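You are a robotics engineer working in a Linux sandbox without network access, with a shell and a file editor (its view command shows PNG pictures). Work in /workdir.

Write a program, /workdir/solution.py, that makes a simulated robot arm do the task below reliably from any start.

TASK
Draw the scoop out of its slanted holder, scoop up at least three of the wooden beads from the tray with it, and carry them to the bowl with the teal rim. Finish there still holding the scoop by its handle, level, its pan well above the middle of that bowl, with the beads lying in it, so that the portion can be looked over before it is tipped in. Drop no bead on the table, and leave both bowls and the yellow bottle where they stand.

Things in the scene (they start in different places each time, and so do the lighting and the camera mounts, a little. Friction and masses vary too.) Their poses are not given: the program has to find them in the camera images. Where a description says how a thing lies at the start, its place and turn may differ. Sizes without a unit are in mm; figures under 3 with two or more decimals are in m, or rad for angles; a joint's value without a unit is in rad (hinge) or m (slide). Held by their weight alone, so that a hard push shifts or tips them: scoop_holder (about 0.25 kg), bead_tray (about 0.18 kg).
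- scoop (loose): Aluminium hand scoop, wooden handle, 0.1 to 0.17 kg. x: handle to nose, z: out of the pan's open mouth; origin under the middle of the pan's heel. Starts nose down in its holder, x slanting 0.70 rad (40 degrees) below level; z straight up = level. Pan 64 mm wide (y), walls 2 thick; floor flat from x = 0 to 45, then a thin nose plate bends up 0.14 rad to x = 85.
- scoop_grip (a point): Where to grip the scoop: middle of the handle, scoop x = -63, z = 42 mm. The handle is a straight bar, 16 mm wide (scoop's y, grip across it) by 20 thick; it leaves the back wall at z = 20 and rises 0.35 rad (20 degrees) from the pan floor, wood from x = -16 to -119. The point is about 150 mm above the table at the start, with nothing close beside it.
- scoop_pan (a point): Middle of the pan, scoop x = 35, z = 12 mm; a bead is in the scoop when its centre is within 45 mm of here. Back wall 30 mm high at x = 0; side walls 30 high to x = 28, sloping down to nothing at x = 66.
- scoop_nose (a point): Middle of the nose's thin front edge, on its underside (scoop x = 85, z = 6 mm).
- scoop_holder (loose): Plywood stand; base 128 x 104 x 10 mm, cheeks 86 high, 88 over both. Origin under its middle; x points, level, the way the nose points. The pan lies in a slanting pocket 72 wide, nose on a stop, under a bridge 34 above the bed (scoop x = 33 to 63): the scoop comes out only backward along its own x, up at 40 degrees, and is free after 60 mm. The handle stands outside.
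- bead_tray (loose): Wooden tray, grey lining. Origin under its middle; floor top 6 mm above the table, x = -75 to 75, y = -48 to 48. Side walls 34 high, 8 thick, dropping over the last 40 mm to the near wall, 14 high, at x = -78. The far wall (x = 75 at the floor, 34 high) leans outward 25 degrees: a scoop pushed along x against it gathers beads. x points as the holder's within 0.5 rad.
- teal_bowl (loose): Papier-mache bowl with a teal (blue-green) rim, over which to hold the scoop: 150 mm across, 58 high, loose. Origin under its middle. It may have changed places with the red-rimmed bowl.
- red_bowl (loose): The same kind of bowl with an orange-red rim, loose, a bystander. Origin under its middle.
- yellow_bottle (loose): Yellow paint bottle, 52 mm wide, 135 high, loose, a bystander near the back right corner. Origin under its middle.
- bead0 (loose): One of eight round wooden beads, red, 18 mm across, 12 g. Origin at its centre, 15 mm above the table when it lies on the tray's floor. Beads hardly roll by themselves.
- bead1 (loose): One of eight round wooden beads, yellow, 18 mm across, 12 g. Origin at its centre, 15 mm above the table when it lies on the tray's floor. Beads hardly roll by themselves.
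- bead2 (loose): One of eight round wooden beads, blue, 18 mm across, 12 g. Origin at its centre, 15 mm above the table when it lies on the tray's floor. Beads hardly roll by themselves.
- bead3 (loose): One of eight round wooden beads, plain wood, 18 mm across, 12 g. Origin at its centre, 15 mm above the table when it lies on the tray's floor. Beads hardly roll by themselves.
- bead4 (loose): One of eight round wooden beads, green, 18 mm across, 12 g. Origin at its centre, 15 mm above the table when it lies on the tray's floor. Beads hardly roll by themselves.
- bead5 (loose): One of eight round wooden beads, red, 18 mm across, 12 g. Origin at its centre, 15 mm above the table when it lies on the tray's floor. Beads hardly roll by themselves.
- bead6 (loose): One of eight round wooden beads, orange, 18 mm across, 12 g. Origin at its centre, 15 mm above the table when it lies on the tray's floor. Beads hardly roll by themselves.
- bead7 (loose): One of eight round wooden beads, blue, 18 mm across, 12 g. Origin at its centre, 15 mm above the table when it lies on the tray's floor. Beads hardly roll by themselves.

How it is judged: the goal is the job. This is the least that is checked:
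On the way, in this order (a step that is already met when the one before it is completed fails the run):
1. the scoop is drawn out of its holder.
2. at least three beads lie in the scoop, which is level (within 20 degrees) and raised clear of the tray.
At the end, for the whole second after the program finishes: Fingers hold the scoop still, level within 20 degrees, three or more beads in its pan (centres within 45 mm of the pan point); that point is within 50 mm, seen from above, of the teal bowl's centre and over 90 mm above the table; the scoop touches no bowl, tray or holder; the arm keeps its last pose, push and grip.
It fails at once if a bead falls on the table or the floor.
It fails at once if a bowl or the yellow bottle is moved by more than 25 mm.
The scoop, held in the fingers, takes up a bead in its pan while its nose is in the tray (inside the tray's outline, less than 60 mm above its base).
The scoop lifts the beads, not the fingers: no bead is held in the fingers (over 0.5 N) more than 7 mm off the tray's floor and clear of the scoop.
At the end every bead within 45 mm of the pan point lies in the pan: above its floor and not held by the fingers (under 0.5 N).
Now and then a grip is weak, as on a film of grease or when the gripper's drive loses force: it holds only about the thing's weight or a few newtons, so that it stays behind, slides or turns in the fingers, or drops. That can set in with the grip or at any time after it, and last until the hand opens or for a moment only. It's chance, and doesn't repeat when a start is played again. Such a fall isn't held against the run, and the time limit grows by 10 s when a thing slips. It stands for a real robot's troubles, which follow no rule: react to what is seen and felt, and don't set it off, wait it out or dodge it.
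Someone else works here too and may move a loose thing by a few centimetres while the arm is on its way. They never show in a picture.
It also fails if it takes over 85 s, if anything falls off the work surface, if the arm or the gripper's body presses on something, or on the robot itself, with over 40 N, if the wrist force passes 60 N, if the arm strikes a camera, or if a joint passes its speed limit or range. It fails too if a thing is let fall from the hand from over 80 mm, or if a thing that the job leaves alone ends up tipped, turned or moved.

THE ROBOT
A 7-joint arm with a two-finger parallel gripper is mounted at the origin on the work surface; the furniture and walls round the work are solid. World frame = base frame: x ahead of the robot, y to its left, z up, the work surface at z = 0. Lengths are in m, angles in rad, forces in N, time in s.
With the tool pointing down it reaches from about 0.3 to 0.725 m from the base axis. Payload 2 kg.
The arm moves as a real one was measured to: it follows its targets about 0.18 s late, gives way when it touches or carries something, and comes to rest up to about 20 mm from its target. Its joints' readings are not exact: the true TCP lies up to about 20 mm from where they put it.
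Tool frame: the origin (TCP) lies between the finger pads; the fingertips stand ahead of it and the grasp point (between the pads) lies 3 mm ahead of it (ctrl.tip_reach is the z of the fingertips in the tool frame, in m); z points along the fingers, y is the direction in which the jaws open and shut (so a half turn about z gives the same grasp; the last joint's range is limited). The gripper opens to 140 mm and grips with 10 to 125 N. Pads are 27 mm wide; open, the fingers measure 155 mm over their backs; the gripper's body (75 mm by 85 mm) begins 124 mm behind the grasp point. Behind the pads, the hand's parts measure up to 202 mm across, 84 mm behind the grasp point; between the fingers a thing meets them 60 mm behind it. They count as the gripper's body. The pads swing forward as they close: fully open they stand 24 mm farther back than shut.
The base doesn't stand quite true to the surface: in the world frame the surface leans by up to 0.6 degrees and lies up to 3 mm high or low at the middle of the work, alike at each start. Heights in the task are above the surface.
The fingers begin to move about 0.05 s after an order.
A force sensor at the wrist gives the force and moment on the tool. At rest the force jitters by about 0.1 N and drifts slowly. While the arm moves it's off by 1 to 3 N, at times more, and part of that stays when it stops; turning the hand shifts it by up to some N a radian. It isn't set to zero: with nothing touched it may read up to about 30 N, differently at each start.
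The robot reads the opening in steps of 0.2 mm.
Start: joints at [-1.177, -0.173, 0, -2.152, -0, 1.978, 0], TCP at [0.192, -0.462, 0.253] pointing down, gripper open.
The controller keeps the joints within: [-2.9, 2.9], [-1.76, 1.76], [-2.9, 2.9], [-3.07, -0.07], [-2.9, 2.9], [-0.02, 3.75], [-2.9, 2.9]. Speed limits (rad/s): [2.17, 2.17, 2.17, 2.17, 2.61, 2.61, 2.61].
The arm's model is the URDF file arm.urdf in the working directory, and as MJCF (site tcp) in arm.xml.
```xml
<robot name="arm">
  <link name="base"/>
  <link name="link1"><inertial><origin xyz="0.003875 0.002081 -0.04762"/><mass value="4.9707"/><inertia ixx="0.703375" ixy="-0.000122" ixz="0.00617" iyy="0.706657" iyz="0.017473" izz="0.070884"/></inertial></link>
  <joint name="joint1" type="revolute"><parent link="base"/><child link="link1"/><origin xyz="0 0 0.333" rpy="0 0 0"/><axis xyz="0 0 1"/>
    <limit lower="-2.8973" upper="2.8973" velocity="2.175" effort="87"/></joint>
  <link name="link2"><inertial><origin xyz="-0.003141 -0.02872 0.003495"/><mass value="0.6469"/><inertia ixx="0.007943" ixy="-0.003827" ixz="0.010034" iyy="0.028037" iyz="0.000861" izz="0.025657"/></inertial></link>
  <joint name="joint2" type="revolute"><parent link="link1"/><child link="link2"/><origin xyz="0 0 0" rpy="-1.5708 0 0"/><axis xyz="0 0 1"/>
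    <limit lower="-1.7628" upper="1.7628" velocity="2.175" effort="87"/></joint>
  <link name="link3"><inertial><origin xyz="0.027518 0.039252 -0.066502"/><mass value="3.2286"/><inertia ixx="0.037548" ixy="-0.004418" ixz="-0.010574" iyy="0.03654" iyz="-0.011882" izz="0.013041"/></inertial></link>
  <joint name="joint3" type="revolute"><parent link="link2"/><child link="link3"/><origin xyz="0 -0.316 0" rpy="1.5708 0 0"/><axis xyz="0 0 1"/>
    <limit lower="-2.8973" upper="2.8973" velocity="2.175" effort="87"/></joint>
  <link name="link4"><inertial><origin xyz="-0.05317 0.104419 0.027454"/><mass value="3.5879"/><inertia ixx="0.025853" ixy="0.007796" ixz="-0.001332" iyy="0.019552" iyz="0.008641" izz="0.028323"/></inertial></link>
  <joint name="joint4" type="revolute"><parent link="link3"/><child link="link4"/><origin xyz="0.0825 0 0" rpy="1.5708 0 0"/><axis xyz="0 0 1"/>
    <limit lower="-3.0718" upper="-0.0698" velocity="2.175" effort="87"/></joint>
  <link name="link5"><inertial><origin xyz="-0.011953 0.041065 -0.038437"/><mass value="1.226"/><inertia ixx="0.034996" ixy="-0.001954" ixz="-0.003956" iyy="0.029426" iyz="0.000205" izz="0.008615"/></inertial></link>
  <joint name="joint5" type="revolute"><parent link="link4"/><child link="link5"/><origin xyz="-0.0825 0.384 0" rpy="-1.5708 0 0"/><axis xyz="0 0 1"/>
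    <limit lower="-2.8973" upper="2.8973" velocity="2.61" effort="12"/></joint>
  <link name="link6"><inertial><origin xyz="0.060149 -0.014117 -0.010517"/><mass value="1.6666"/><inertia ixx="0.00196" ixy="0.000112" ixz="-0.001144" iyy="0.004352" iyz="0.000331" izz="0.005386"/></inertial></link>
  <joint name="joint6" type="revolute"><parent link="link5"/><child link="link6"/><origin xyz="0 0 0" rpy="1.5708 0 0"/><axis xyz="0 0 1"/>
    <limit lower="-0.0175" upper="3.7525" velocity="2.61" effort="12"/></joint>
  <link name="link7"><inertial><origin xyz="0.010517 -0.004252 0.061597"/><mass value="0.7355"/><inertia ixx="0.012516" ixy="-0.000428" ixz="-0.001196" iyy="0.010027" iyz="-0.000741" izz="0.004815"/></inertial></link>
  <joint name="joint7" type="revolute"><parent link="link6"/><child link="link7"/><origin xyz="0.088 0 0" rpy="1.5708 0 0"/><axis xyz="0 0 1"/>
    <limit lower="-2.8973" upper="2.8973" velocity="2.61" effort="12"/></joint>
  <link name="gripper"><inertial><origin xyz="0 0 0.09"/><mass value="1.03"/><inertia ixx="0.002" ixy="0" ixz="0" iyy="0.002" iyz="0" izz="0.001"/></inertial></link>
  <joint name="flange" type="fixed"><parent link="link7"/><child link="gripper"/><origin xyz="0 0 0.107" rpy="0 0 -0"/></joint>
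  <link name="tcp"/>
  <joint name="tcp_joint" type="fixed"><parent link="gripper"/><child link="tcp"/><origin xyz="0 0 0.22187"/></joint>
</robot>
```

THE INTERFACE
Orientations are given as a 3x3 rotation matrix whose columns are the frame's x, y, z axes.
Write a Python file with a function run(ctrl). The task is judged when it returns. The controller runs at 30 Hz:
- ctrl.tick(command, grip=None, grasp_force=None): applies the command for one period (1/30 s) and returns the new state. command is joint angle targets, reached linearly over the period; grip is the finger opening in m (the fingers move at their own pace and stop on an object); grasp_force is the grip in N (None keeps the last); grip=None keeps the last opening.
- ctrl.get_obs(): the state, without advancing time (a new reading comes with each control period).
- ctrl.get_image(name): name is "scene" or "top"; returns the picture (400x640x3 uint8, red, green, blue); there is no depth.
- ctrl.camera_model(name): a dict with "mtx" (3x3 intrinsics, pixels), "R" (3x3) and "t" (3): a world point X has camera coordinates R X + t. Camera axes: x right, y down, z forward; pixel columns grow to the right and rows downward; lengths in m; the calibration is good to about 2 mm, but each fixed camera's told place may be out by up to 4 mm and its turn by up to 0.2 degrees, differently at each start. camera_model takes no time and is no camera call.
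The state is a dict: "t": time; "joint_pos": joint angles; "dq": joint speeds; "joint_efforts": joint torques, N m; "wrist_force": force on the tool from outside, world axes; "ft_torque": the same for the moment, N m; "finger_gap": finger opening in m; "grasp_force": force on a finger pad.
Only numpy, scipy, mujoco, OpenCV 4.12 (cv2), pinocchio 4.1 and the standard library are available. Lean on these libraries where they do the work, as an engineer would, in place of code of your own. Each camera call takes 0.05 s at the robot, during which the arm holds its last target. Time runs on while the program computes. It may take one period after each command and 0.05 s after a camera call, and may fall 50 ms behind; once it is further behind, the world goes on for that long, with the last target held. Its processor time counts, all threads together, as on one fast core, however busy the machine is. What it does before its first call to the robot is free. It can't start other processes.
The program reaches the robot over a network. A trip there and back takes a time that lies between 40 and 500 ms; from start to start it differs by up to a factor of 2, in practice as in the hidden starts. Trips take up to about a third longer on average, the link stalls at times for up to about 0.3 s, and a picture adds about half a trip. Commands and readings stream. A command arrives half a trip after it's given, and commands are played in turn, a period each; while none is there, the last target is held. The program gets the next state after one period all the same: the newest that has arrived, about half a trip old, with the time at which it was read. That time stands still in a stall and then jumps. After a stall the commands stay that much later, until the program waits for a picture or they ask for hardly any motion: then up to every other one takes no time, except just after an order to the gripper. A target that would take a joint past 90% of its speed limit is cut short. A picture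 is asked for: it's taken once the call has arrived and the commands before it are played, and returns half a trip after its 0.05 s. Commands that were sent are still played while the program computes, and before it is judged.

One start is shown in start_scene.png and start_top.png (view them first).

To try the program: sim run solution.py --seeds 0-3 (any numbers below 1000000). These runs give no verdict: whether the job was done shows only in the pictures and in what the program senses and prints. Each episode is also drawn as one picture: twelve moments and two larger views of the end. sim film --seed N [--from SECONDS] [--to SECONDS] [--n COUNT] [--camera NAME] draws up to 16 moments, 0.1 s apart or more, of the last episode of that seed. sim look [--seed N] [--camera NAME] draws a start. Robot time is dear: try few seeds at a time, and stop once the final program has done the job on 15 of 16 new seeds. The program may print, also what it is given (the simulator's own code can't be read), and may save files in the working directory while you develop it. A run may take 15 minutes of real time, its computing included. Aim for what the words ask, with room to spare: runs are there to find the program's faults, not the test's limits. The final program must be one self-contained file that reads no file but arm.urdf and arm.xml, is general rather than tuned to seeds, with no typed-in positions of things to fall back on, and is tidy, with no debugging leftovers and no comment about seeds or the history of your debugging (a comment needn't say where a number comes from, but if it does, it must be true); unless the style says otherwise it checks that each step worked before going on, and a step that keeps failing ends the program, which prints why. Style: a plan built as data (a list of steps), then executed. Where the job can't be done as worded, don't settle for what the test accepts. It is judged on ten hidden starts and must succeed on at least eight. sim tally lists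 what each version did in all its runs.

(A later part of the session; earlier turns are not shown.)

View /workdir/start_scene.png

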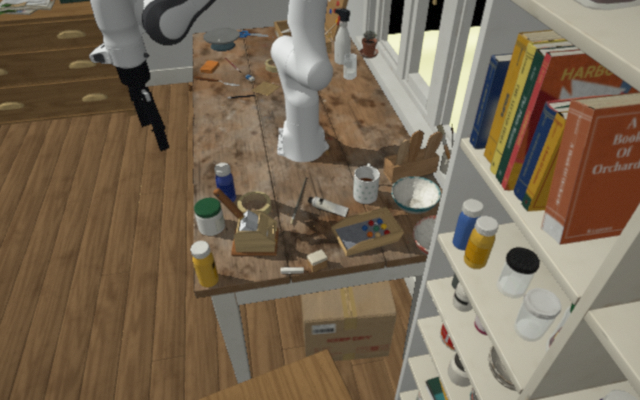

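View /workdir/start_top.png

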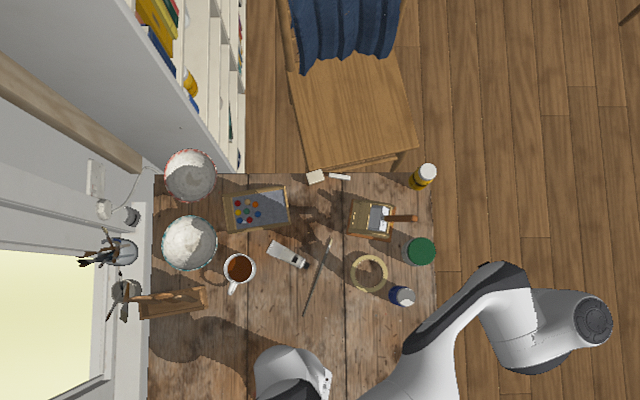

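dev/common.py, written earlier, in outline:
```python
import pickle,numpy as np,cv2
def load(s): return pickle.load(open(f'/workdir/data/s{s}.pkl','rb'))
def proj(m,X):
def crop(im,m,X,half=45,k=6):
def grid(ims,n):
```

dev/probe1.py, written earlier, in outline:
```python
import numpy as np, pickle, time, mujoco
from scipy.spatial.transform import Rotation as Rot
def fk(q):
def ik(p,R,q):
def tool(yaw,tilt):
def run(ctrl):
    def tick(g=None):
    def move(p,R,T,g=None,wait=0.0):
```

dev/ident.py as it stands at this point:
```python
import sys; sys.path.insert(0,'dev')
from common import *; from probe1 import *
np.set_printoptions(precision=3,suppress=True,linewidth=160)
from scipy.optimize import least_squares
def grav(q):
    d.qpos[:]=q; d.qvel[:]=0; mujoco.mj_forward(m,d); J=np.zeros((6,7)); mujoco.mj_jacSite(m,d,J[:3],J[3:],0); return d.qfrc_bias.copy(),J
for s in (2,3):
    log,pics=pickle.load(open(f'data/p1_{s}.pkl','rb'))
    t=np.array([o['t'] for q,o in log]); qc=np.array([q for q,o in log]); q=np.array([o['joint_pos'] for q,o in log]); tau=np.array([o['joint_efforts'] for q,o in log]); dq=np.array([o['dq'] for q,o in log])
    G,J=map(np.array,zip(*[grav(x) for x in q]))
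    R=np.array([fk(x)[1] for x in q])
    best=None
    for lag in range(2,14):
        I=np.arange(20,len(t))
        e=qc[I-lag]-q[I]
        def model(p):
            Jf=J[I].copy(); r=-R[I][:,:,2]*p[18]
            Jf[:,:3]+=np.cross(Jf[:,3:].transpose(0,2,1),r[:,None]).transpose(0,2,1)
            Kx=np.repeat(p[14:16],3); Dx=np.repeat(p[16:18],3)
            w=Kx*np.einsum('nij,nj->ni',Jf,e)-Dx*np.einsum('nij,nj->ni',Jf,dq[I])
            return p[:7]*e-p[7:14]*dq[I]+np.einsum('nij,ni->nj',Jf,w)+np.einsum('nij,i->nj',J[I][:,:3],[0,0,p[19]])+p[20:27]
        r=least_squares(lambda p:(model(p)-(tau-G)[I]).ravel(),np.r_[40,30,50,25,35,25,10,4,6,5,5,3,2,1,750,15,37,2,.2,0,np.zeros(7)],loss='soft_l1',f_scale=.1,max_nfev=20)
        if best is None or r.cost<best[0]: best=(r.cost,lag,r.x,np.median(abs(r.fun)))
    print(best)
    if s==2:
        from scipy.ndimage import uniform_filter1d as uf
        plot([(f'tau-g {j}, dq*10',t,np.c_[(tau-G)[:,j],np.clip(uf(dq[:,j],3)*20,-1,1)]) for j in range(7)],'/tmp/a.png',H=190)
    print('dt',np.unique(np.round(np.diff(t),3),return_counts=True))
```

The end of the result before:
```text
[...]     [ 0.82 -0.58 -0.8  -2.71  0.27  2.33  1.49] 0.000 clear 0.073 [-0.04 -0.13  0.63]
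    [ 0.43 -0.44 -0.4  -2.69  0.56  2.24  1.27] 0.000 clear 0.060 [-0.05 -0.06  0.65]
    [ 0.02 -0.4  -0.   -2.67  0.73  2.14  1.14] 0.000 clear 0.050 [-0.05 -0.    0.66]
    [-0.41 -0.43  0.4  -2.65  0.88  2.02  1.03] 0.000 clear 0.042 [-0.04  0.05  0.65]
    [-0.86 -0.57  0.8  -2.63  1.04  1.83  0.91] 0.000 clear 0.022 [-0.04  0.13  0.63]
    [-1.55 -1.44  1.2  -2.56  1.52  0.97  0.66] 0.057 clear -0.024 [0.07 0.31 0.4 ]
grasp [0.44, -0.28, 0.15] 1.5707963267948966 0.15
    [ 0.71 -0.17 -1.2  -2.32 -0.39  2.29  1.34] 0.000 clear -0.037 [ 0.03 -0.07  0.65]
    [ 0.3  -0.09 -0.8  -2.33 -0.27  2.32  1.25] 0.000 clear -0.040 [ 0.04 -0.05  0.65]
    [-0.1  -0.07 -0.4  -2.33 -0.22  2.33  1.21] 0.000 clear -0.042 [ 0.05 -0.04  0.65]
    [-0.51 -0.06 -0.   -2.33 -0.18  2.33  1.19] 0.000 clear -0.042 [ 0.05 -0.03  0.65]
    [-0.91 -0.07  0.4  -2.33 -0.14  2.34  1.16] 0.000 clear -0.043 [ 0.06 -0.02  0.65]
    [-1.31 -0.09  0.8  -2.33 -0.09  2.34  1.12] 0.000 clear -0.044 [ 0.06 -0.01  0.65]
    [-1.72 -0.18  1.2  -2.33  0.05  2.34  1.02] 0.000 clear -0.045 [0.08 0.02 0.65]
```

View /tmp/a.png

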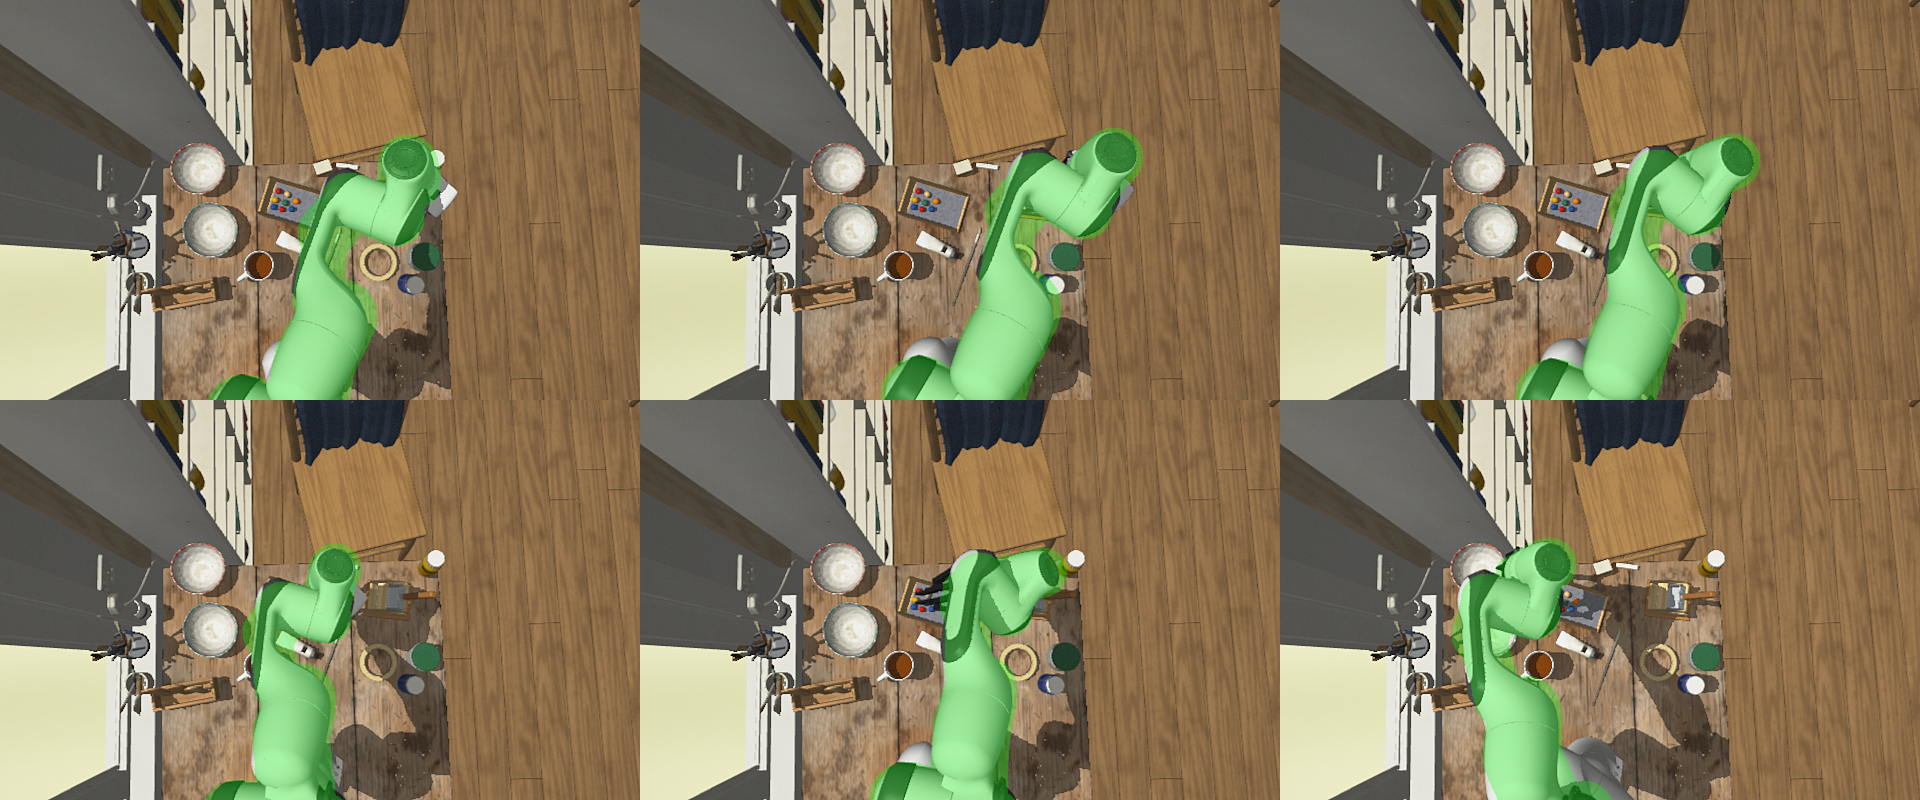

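```bash
cd /workdir; cat > dev/fric.py <<'E'
import sys; sys.path.insert(0,'dev')
from common import *; from probe1 import *
from scipy.signal import savgol_filter as sg
np.set_printoptions(precision=2,suppress=True,linewidth=160)
for f in sys.argv[1:]:
    log=pickle.load(open(f,'rb'))[0]
    t=np.array([o['t'] for q,o,*_ in log]); t,I=np.unique(t,return_index=True)
    tt=np.arange(t[0],t[-1],1/30)
    get=lambda k:np.array([np.interp(tt,t,c) for c in np.array([log[i][1][k] for i in I]).T]).T
    q,dq,tau=get('joint_pos'),get('dq'),get('joint_efforts'); dd=sg(dq,7,2,deriv=1,delta=1/30,axis=0)
    r=[]
    for a,b,c,e in zip(q,dq,dd,tau):
        d.qpos[:]=a;d.qvel[:]=b;d.qacc[:]=c; mujoco.mj_inverse(m,d); r.append(e-d.qfrc_inverse)
    r=np.array(r); out=[]
    for j in range(7):
        k=abs(dq[:,j])>.015
        if k.sum()<20: out.append([0]*4); continue
        A=np.c_[np.sign(dq[k,j]),dq[k,j],np.ones(k.sum())]; x=np.linalg.lstsq(A,r[k,j],rcond=None)[0]; out.append([*x,np.std(A@x-r[k,j])])
    print(f); print(np.array(out).T)
E
python dev/fric.py data/p1_2.pkl data/p1_3.pkl
```

```text
data/p1_2.pkl
[[ 0.82  0.8   0.92  0.74  0.91  0.74  0.33]
 [-1.28  0.53 -0.68  0.06 -0.08 -0.2  -0.01]
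 [ 0.08 -0.55 -0.02  1.05  0.14  0.06  0.  ]
 [ 0.07  0.19  0.07  0.1   0.06  0.08  0.01]]
data/p1_3.pkl
[[ 0.83  0.8   0.91  0.74  0.91  0.74  0.33]
 [-1.39  0.49 -0.63  0.07 -0.08 -0.18 -0.02]
 [ 0.08 -0.55 -0.02  1.05  0.14  0.06 -0.  ]
 [ 0.08  0.19  0.08  0.1   0.06  0.08  0.01]]
```

```bash
cd /workdir; cat > dev/probe2.py <<'E'
import numpy as np, pickle, time, mujoco
from scipy.spatial.transform import Rotation as Rot
m=mujoco.MjModel.from_xml_path('arm.xml'); d=mujoco.MjData(m)
def fk(q):
    d.qpos[:]=q; mujoco.mj_kinematics(m,d); return d.site_xpos[0].copy(), d.site_xmat[0].reshape(3,3).copy()
def ik(p,R,q):
    q=q.copy(); J=np.zeros((6,7))
    for i in range(4):
        p0,R0=fk(q); mujoco.mj_comPos(m,d); mujoco.mj_jacSite(m,d,J[:3],J[3:],0); J[:,2]=0
        e=np.r_[p-p0,Rot.from_matrix(R@R0.T).as_rotvec()]
        q+=J.T@np.linalg.solve(J@J.T+1e-5*np.eye(6),e)
    return q
def tool(yaw,tilt):
    return Rot.from_euler('ZY',[yaw,tilt]).as_matrix()@np.diag([-1,1,-1.])
KQ=np.diag([40,30,50,25,35,25,10.]);DQ=np.diag([4,6,5,5,3,2,1.]);KX=np.diag([400]*3+[15]*3);DX=np.diag([37]*3+[2]*3)
FR=np.array([.75,.8,.85,.74,.88,.72,.33]);BI=np.array([.08,-.55,0,1.05,.14,.06,0])
def run(ctrl):
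    log=[]; pics=[]
    S={'q':np.array([-1.177,-0.173,0,-2.152,0,1.978,0])}; S['p']=S['q'].copy(); S['s']=np.zeros(7)
    def tick(g=None):
        q=S['q']; dq=q-S['p']; S['p']=q.copy()
        S['s']+=(np.sign(dq)-S['s'])*np.minimum(np.minimum(abs(dq)/.0007,1),.5)
        fk(q); mujoco.mj_comPos(m,d); J=np.zeros((6,7)); mujoco.mj_jacBody(m,d,J[:3],J[3:],8)
        c=q+np.linalg.solve(KQ+J.T@KX@J,FR*S['s']+BI+.8*(DQ+J.T@DX@J)@dq*30)
        o=ctrl.tick(c,grip=g); log.append((q.copy(),o,c))
    def move(p,R,T,g=None,wait=0.0):
        p0,R0=fk(S['q']); w=Rot.from_matrix(R@R0.T).as_rotvec(); n=int(T*30)
        for i in range(1,n+1):
            s=i/n; s=s**3*(10-15*s+6*s*s)
            S['q']=ik(p0+s*(np.array(p)-p0),Rot.from_rotvec(s*w).as_matrix()@R0,S['q']); tick(g)
        for i in range(int(wait*30)): tick()
    def snap():
        P={c:ctrl.get_image(c) for c in('top','scene')}
        P.update({c+'_cam':ctrl.camera_model(c) for c in('top','scene')}); P['obs']=ctrl.get_obs(); pics.append(P)
    Y=np.pi/2
    snap()
    move([.44,-.24,.28],tool(Y,-.65),2.5,.06,.3); snap()
    move([.44,-.24,.28],tool(Y+.8,-.65),1.5,.06,.3); snap()
    move([.44,-.29,.26],tool(Y,.15),1.8,.06,.3); snap()
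    move([.44,-.1,.22],tool(Y,-.7),2,.016,.3); snap()
    move([.45,-.06,.12],tool(Y,-.2),2,None,.3); snap()
    for dp in ([0,0,-.003],[0,0,-.01],[0,0,0],[.003,0,0],[0,0,0]):
        move(np.array([.45,-.06,.12])+dp,tool(Y,-.2),.4,None,.5)
    move([.45,.04,.12],tool(Y,-.2),3,None,.5)
    move([.45,.02,.16],tool(Y,-.8),2,.06,.3); snap()
    move([.50,.2,.2],tool(Y-.3,-.7),2,.06,.3); snap()
    n=f'data/p2_{time.time():.2f}.pkl'
    pickle.dump((log,pics),open(n,'wb')); print(n)
E
cat > dev/go.sh <<'E'
#!/bin/bash
# usage: go.sh program seeds prefix : run, and rename the saved logs by seed
cd /workdir; sim run $1 --seeds $2 > /tmp/o.txt; cat /tmp/o.txt
python - $3 <<'P'
import re,os,sys
for b in re.split(r'(?m)^(?=seed \d+:)',open('/tmp/o.txt').read()):
    s=re.match(r'seed (\d+):',b); f=re.search(r'(data/\S+\.pkl)',b)
    if s and f: os.rename(f[1],f'data/{sys.argv[1]}_{s[1]}.pkl')
P
E
chmod +x dev/go.sh; dev/go.sh dev/probe2.py 2-3 p2; python - <<'E'
import sys; sys.path.insert(0,'dev')
from common import *; from probe1 import fk
log,pics=pickle.load(open('data/p2_2.pkl','rb'))
t=np.array([o['t'] for q,o,c in log]); qc=np.array([q for q,o,c in log]); q=np.array([o['joint_pos'] for q,o,c in log])
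pc=np.array([fk(x)[0] for x in qc]); p=np.array([fk(x)[0] for x in q])
L=10
plot([('perr mm',t[L:],np.clip((p[L:]-pc[:-L])*1e3,-10,10)),('qerr',t[L:],np.clip(q[L:]-qc[:-L],-.03,.03)),('p',t,p)],'/tmp/a.png')
ims=[]
for c in('top','scene'):
  for P in pics:
    pp,R=fk(P['obs']['joint_pos']); im,f=crop(P[c],P[c+'_cam'],pp-R[:,2]*.03,42,6)
    g=P['obs']['finger_gap']/2
    for s in(-1,1):
        pts=np.array([[x,s*g,z] for x,z in((-.0135,-.04),(.0135,-.04),(.0135,.022),(-.0135,.022))])@R.T+pp
        cv2.polylines(im,[f(proj(P[c+'_cam'],pts)).astype(np.int32)],True,(0,255,0),1)
    ims.append(im)
cv2.imwrite('/tmp/b.png',grid(ims,4))
E
```

View /tmp/a.png

View /tmp/b.png

```text
seed 2: ran (31.97 s, 0.12 s of it while the program computed)
  peaks (forces smoothed over 0.04 s; joint_speed as a share of its limit): {'wrist_N': 0.89, 'joint_speed': 0.5}
  printed:
    data/p2_1799217235.61.pkl
seed 3: ran (32.57 s)
  peaks (forces smoothed over 0.04 s; joint_speed as a share of its limit): {'wrist_N': 1.18, 'joint_speed': 0.5}
  printed:
    data/p2_1799217237.29.pkl
seed 2 drawn, picture: /workdir/pics/film_28_2.png
seed 3 drawn, picture: /workdir/pics/film_28_3.png
2 run
```

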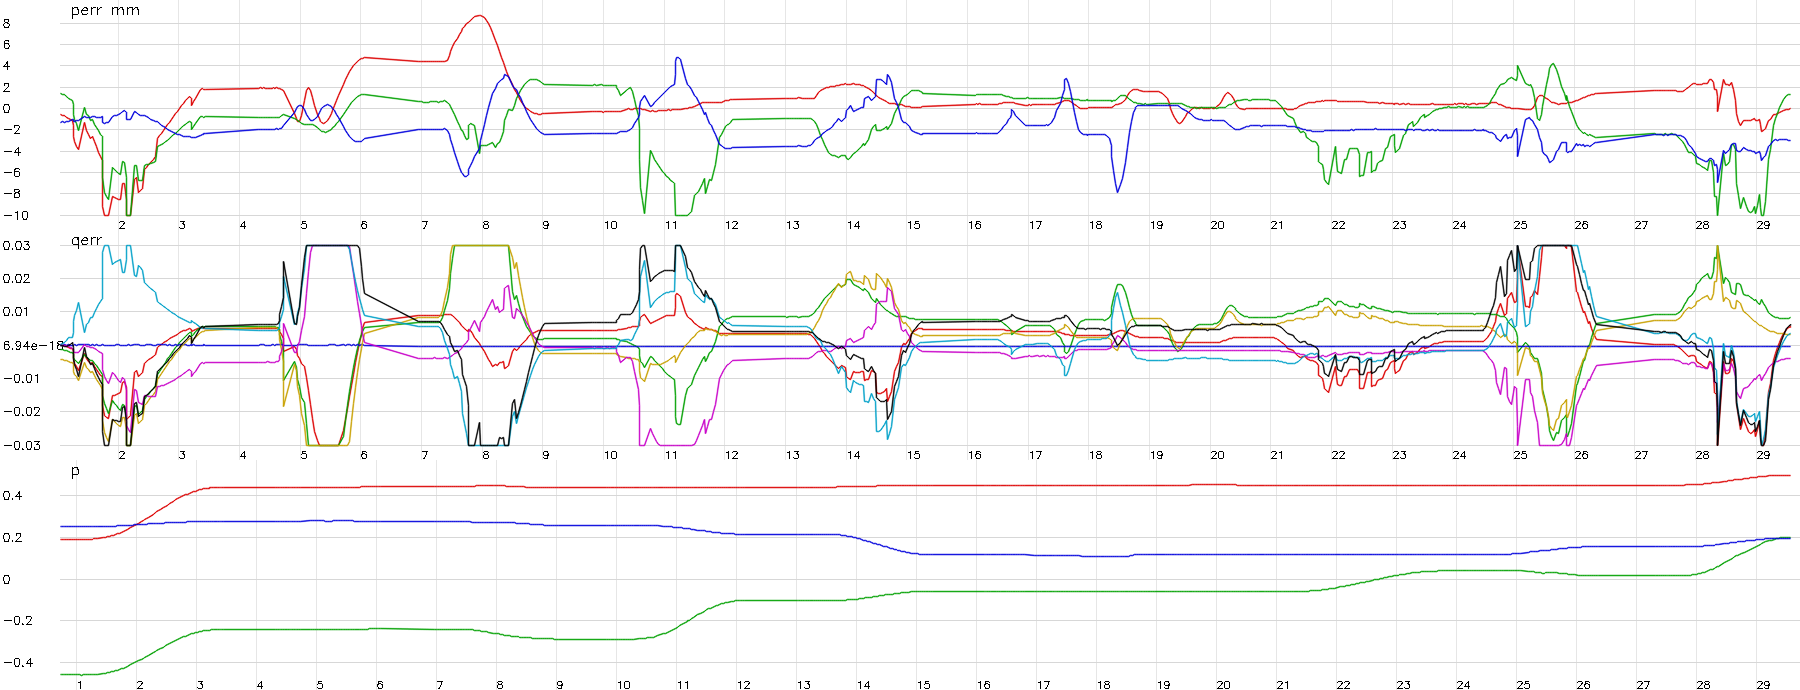

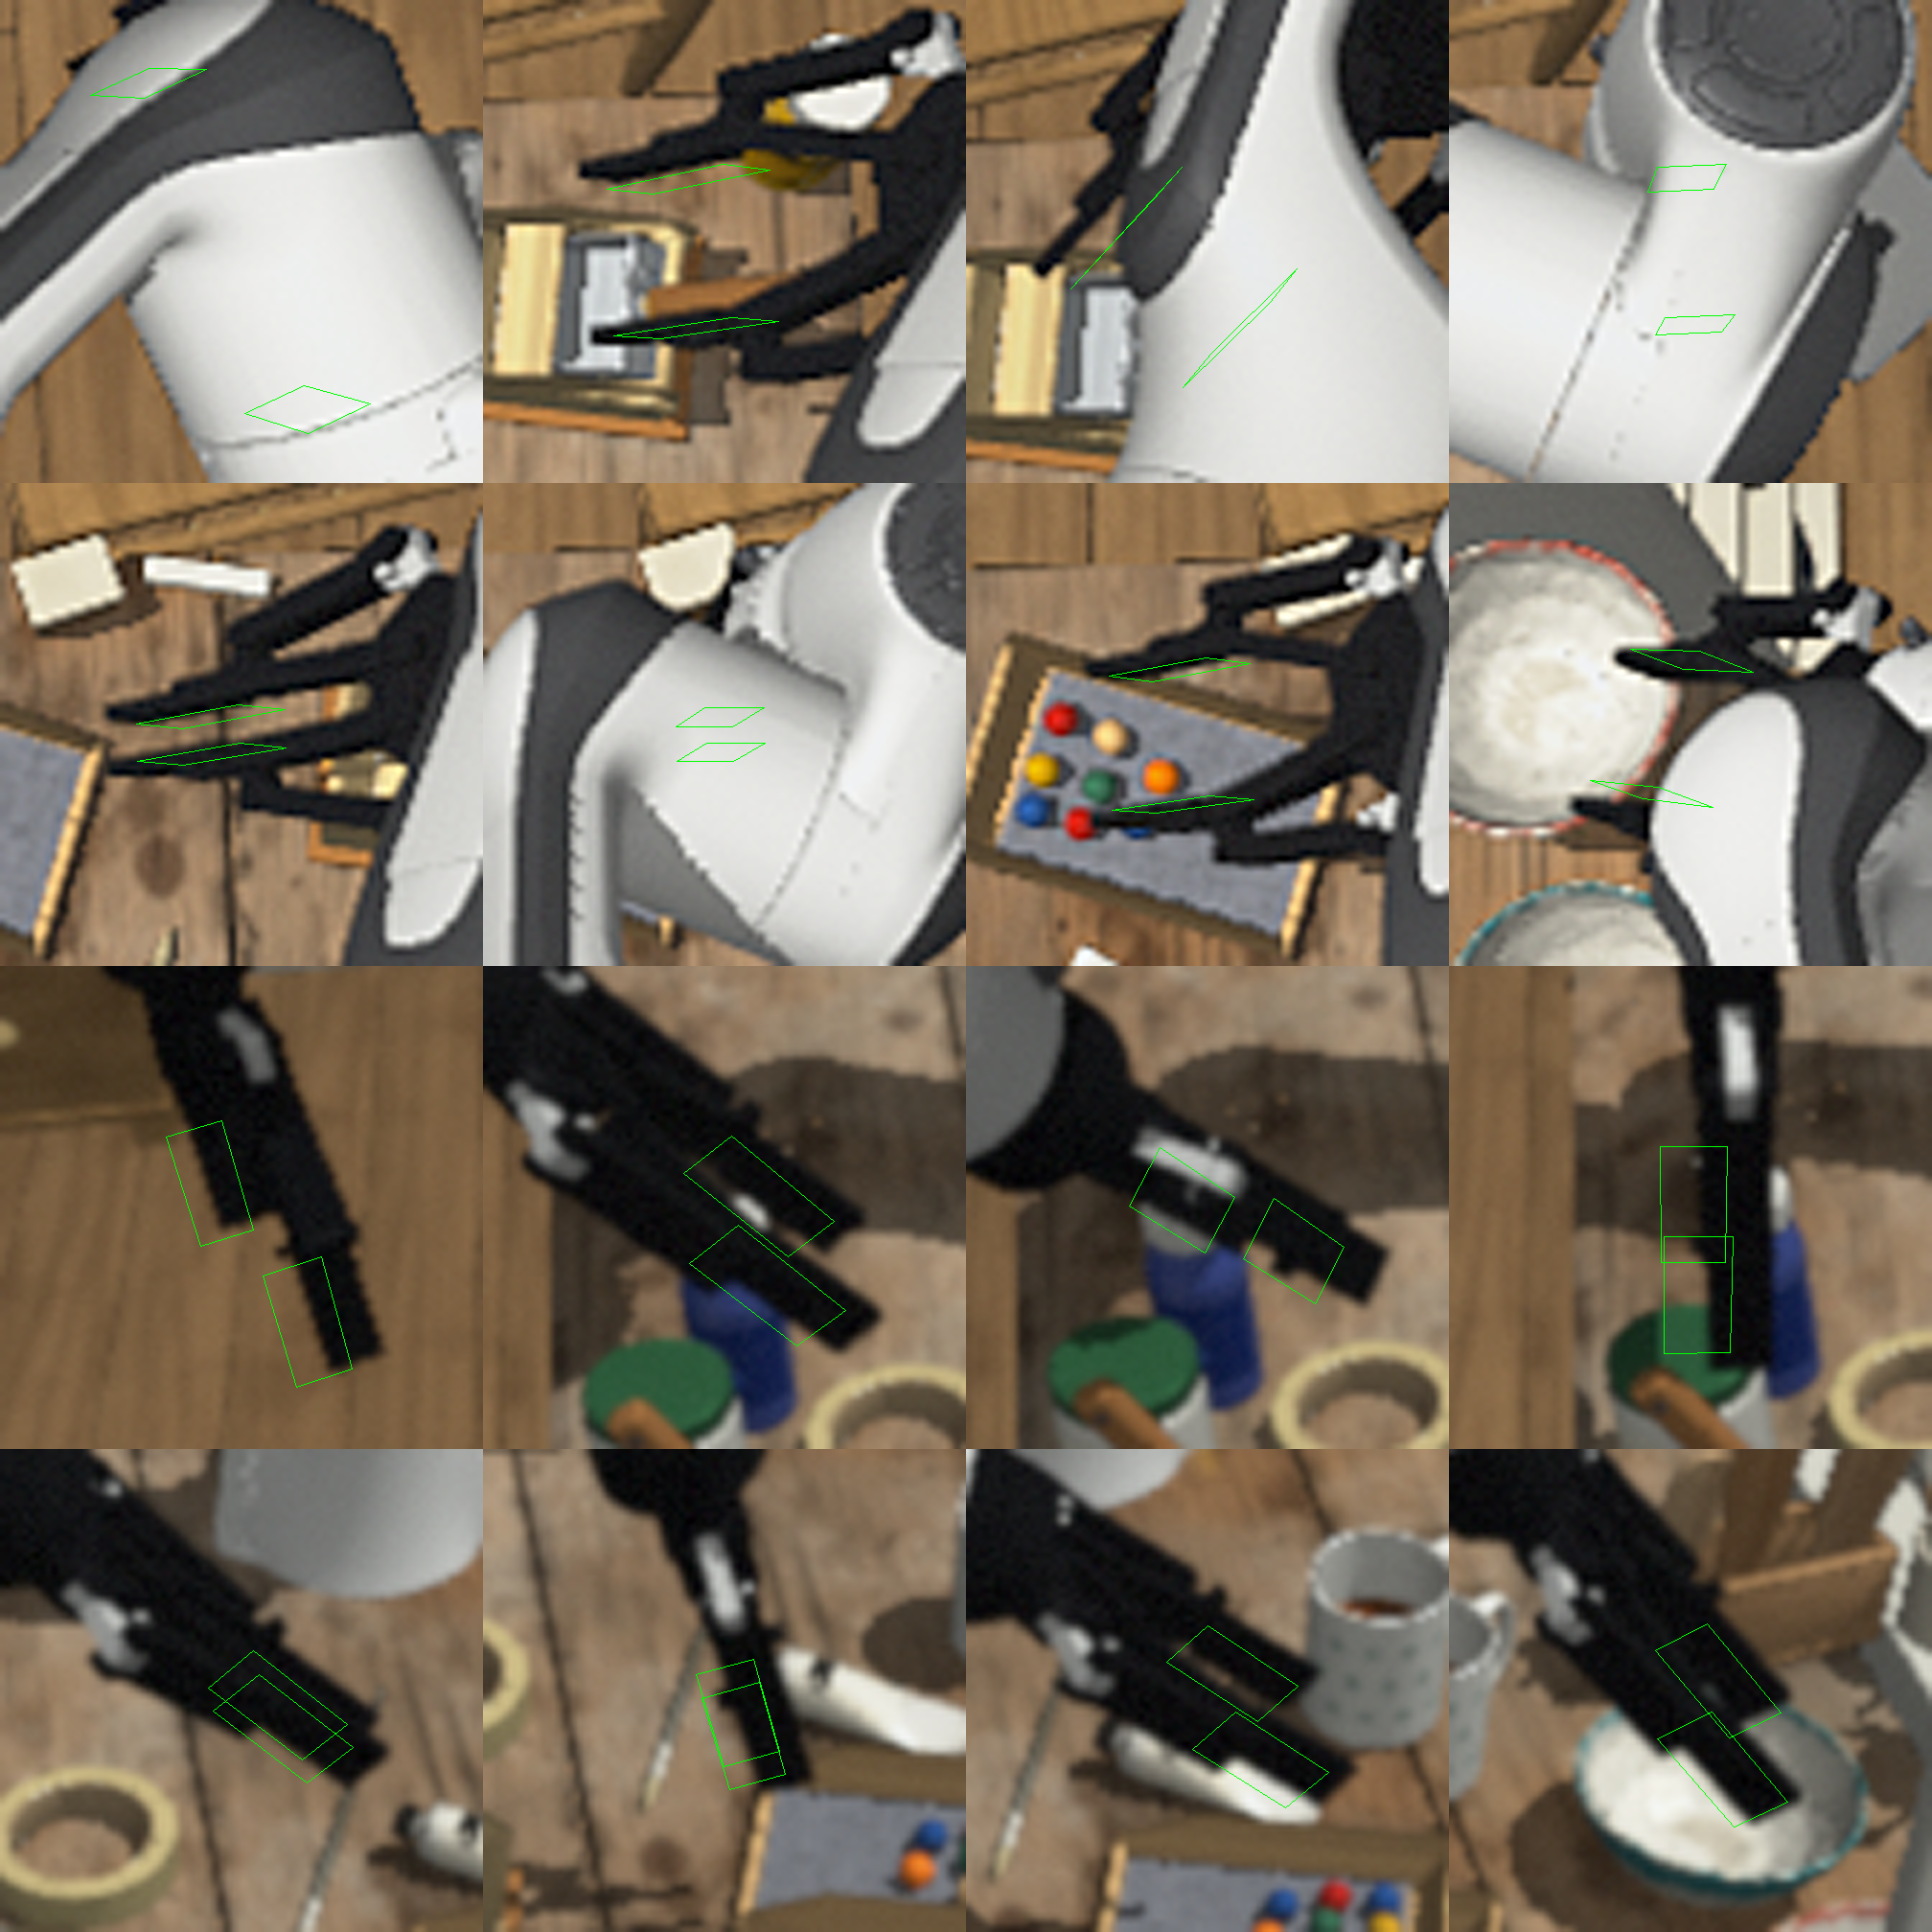

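```bash
cd /workdir/dev; python -c "
import mujoco; print(mujoco.__version__, mujoco.mj_multiRay.__doc__)"; python - <<'E'
from common import *
np.set_printoptions(precision=2,suppress=True,linewidth=160)
# joint colour histogram over all starts
H=np.zeros((2,700,900))
for s in range(24):
  d=load(s)
  for i,(c,sl) in enumerate((('top',np.s_[170:235,160:445]),('scene',np.s_[190:265,200:420]))):
    L=np.log(d[c][sl].astype(np.float32)+8).reshape(-1,3)
    a=L[:,0]-L[:,2]; b=L[:,1]-(L[:,0]+L[:,2])/2
    H[i]+=np.histogram2d(-b,a,bins=(700,900),range=((-.35,.35),(-.6,1.65)))[0]
im=np.hstack([np.log1p(cv2.GaussianBlur(h,(0,0),2)*10) for h in H]); im=cv2.applyColorMap((im/im.max()*255).astype(np.uint8),cv2.COLORMAP_JET)
for k in (0,900):
  for a in np.arange(-.4,1.6,.2): cv2.putText(im,'|%.1f'%a,(k+int((a+.6)*400),690),0,.4,(255,255,255))
for b in np.arange(-.3,.31,.1): cv2.putText(im,'_%.1f'%b,(0,int(350-b*1000)),0,.4,(255,255,255))
cv2.imwrite('/tmp/a.png',im)
ims=[]
for s in (2,5,12,10):
    d=load(s)
    for c in('top','scene'): ims.append(crop(d[c],d[c+'_cam'],[.45,-.23,.09],42,6)[0])
cv2.imwrite('/tmp/b.png',grid(ims,4))
E
```

View /tmp/a.png

View /tmp/b.png

```text
3.10.0 mj_multiRay(m: mujoco._structs.MjModel, d: mujoco._structs.MjData, pnt: typing.Annotated[numpy.typing.NDArray[numpy.float64], "[3, 1]"], vec: typing.Annotated[numpy.typing.NDArray[numpy.float64], "[m, 1]"], geomgroup: typing.Annotated[numpy.typing.NDArray[numpy.uint8], "[6, 1]"] | None, flg_static: bool, bodyexclude: typing.SupportsInt | typing.SupportsIndex, geomid: typing.Annotated[numpy.typing.NDArray[numpy.int32], "[m, 1]", "flags.writeable"], dist: typing.Annotated[numpy.typing.NDArray[numpy.float64], "[m, 1]", "flags.writeable"], normal: typing.Annotated[numpy.typing.NDArray[numpy.float64], "[m, 1]", "flags.writeable"] | None, nray: typing.SupportsInt | typing.SupportsIndex, cutoff: typing.SupportsFloat | typing.SupportsIndex) -> None

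Intersect multiple rays emanating from a single point, compute normals if given. Similar semantics to mj_ray, but vec, normal and dist are arrays. Geoms further than cutoff are ignored.
```

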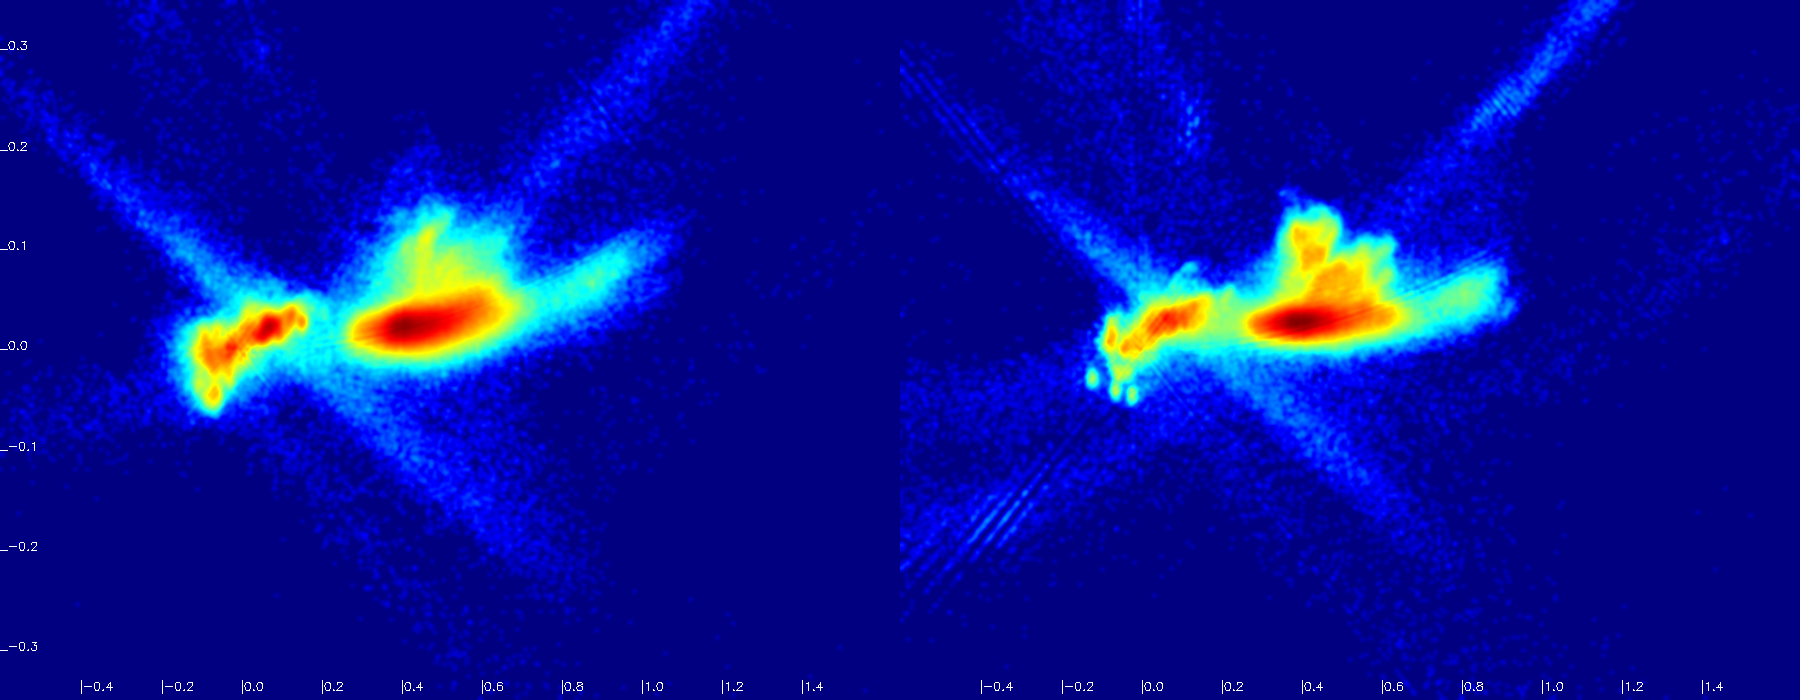

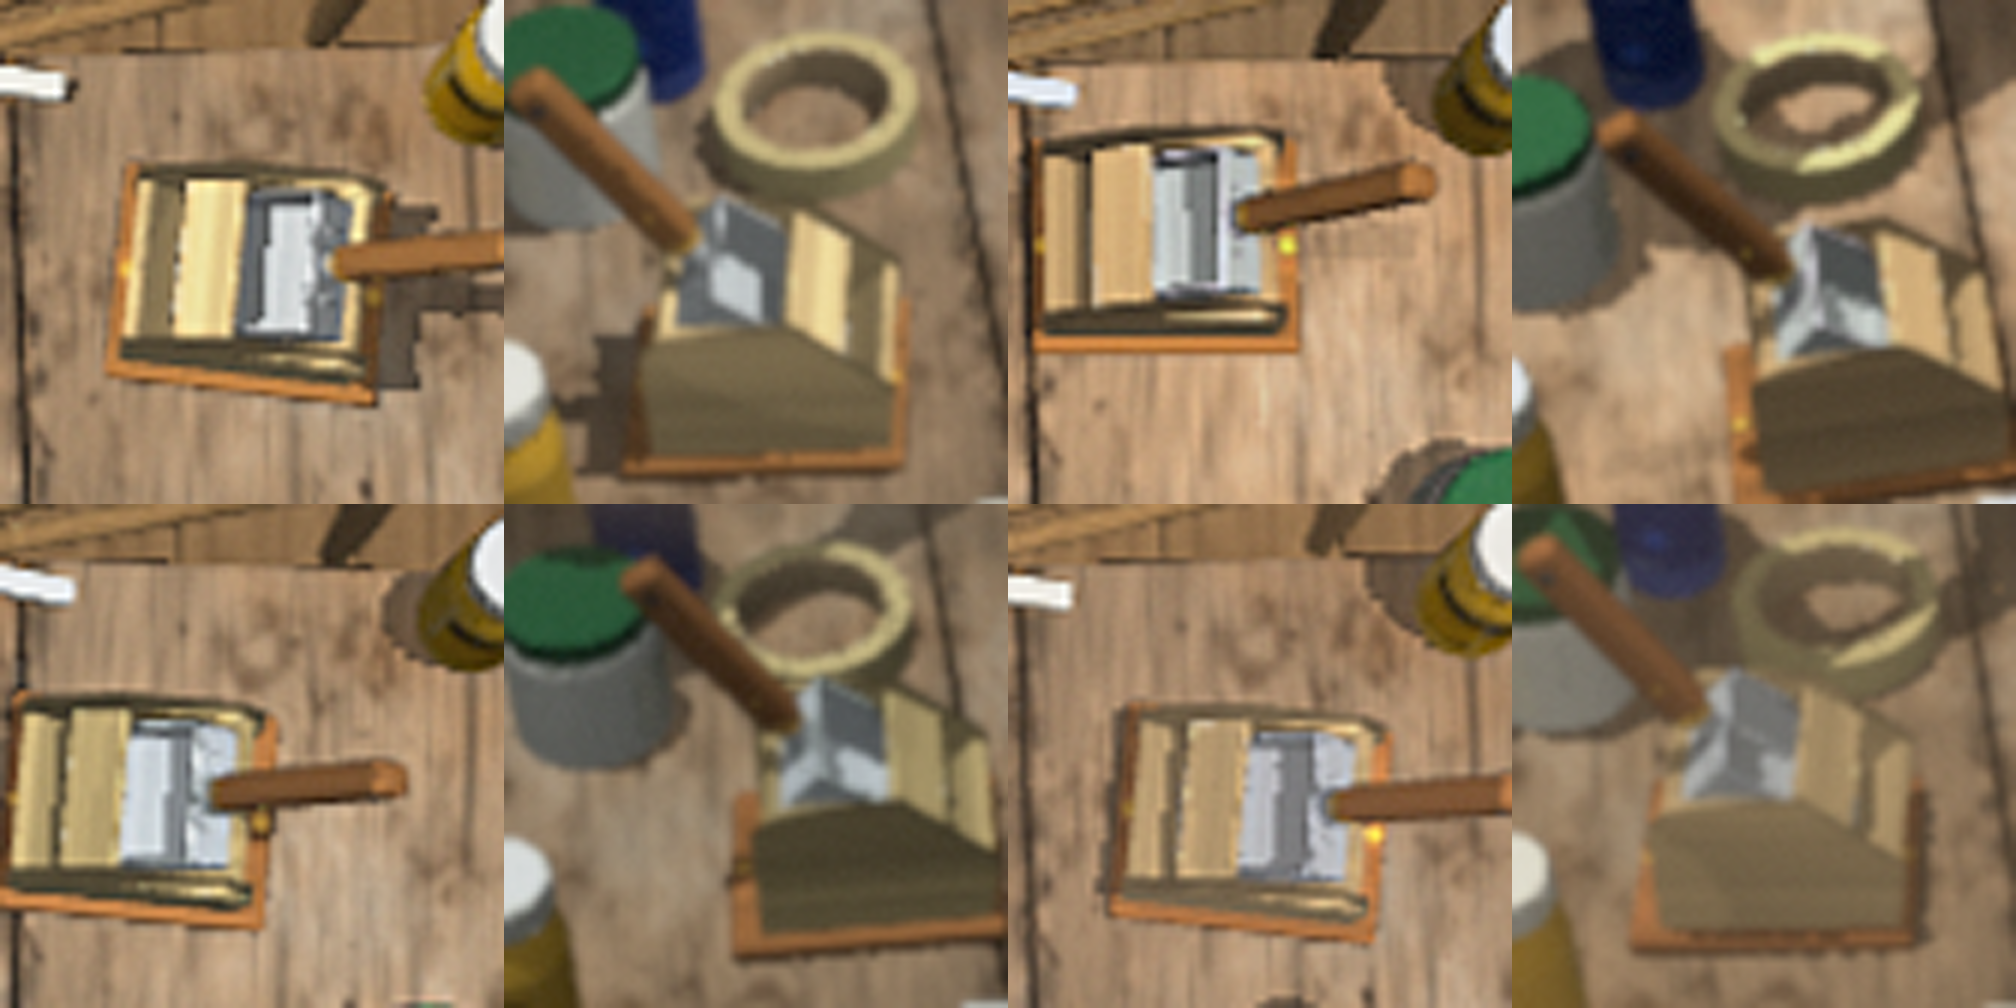

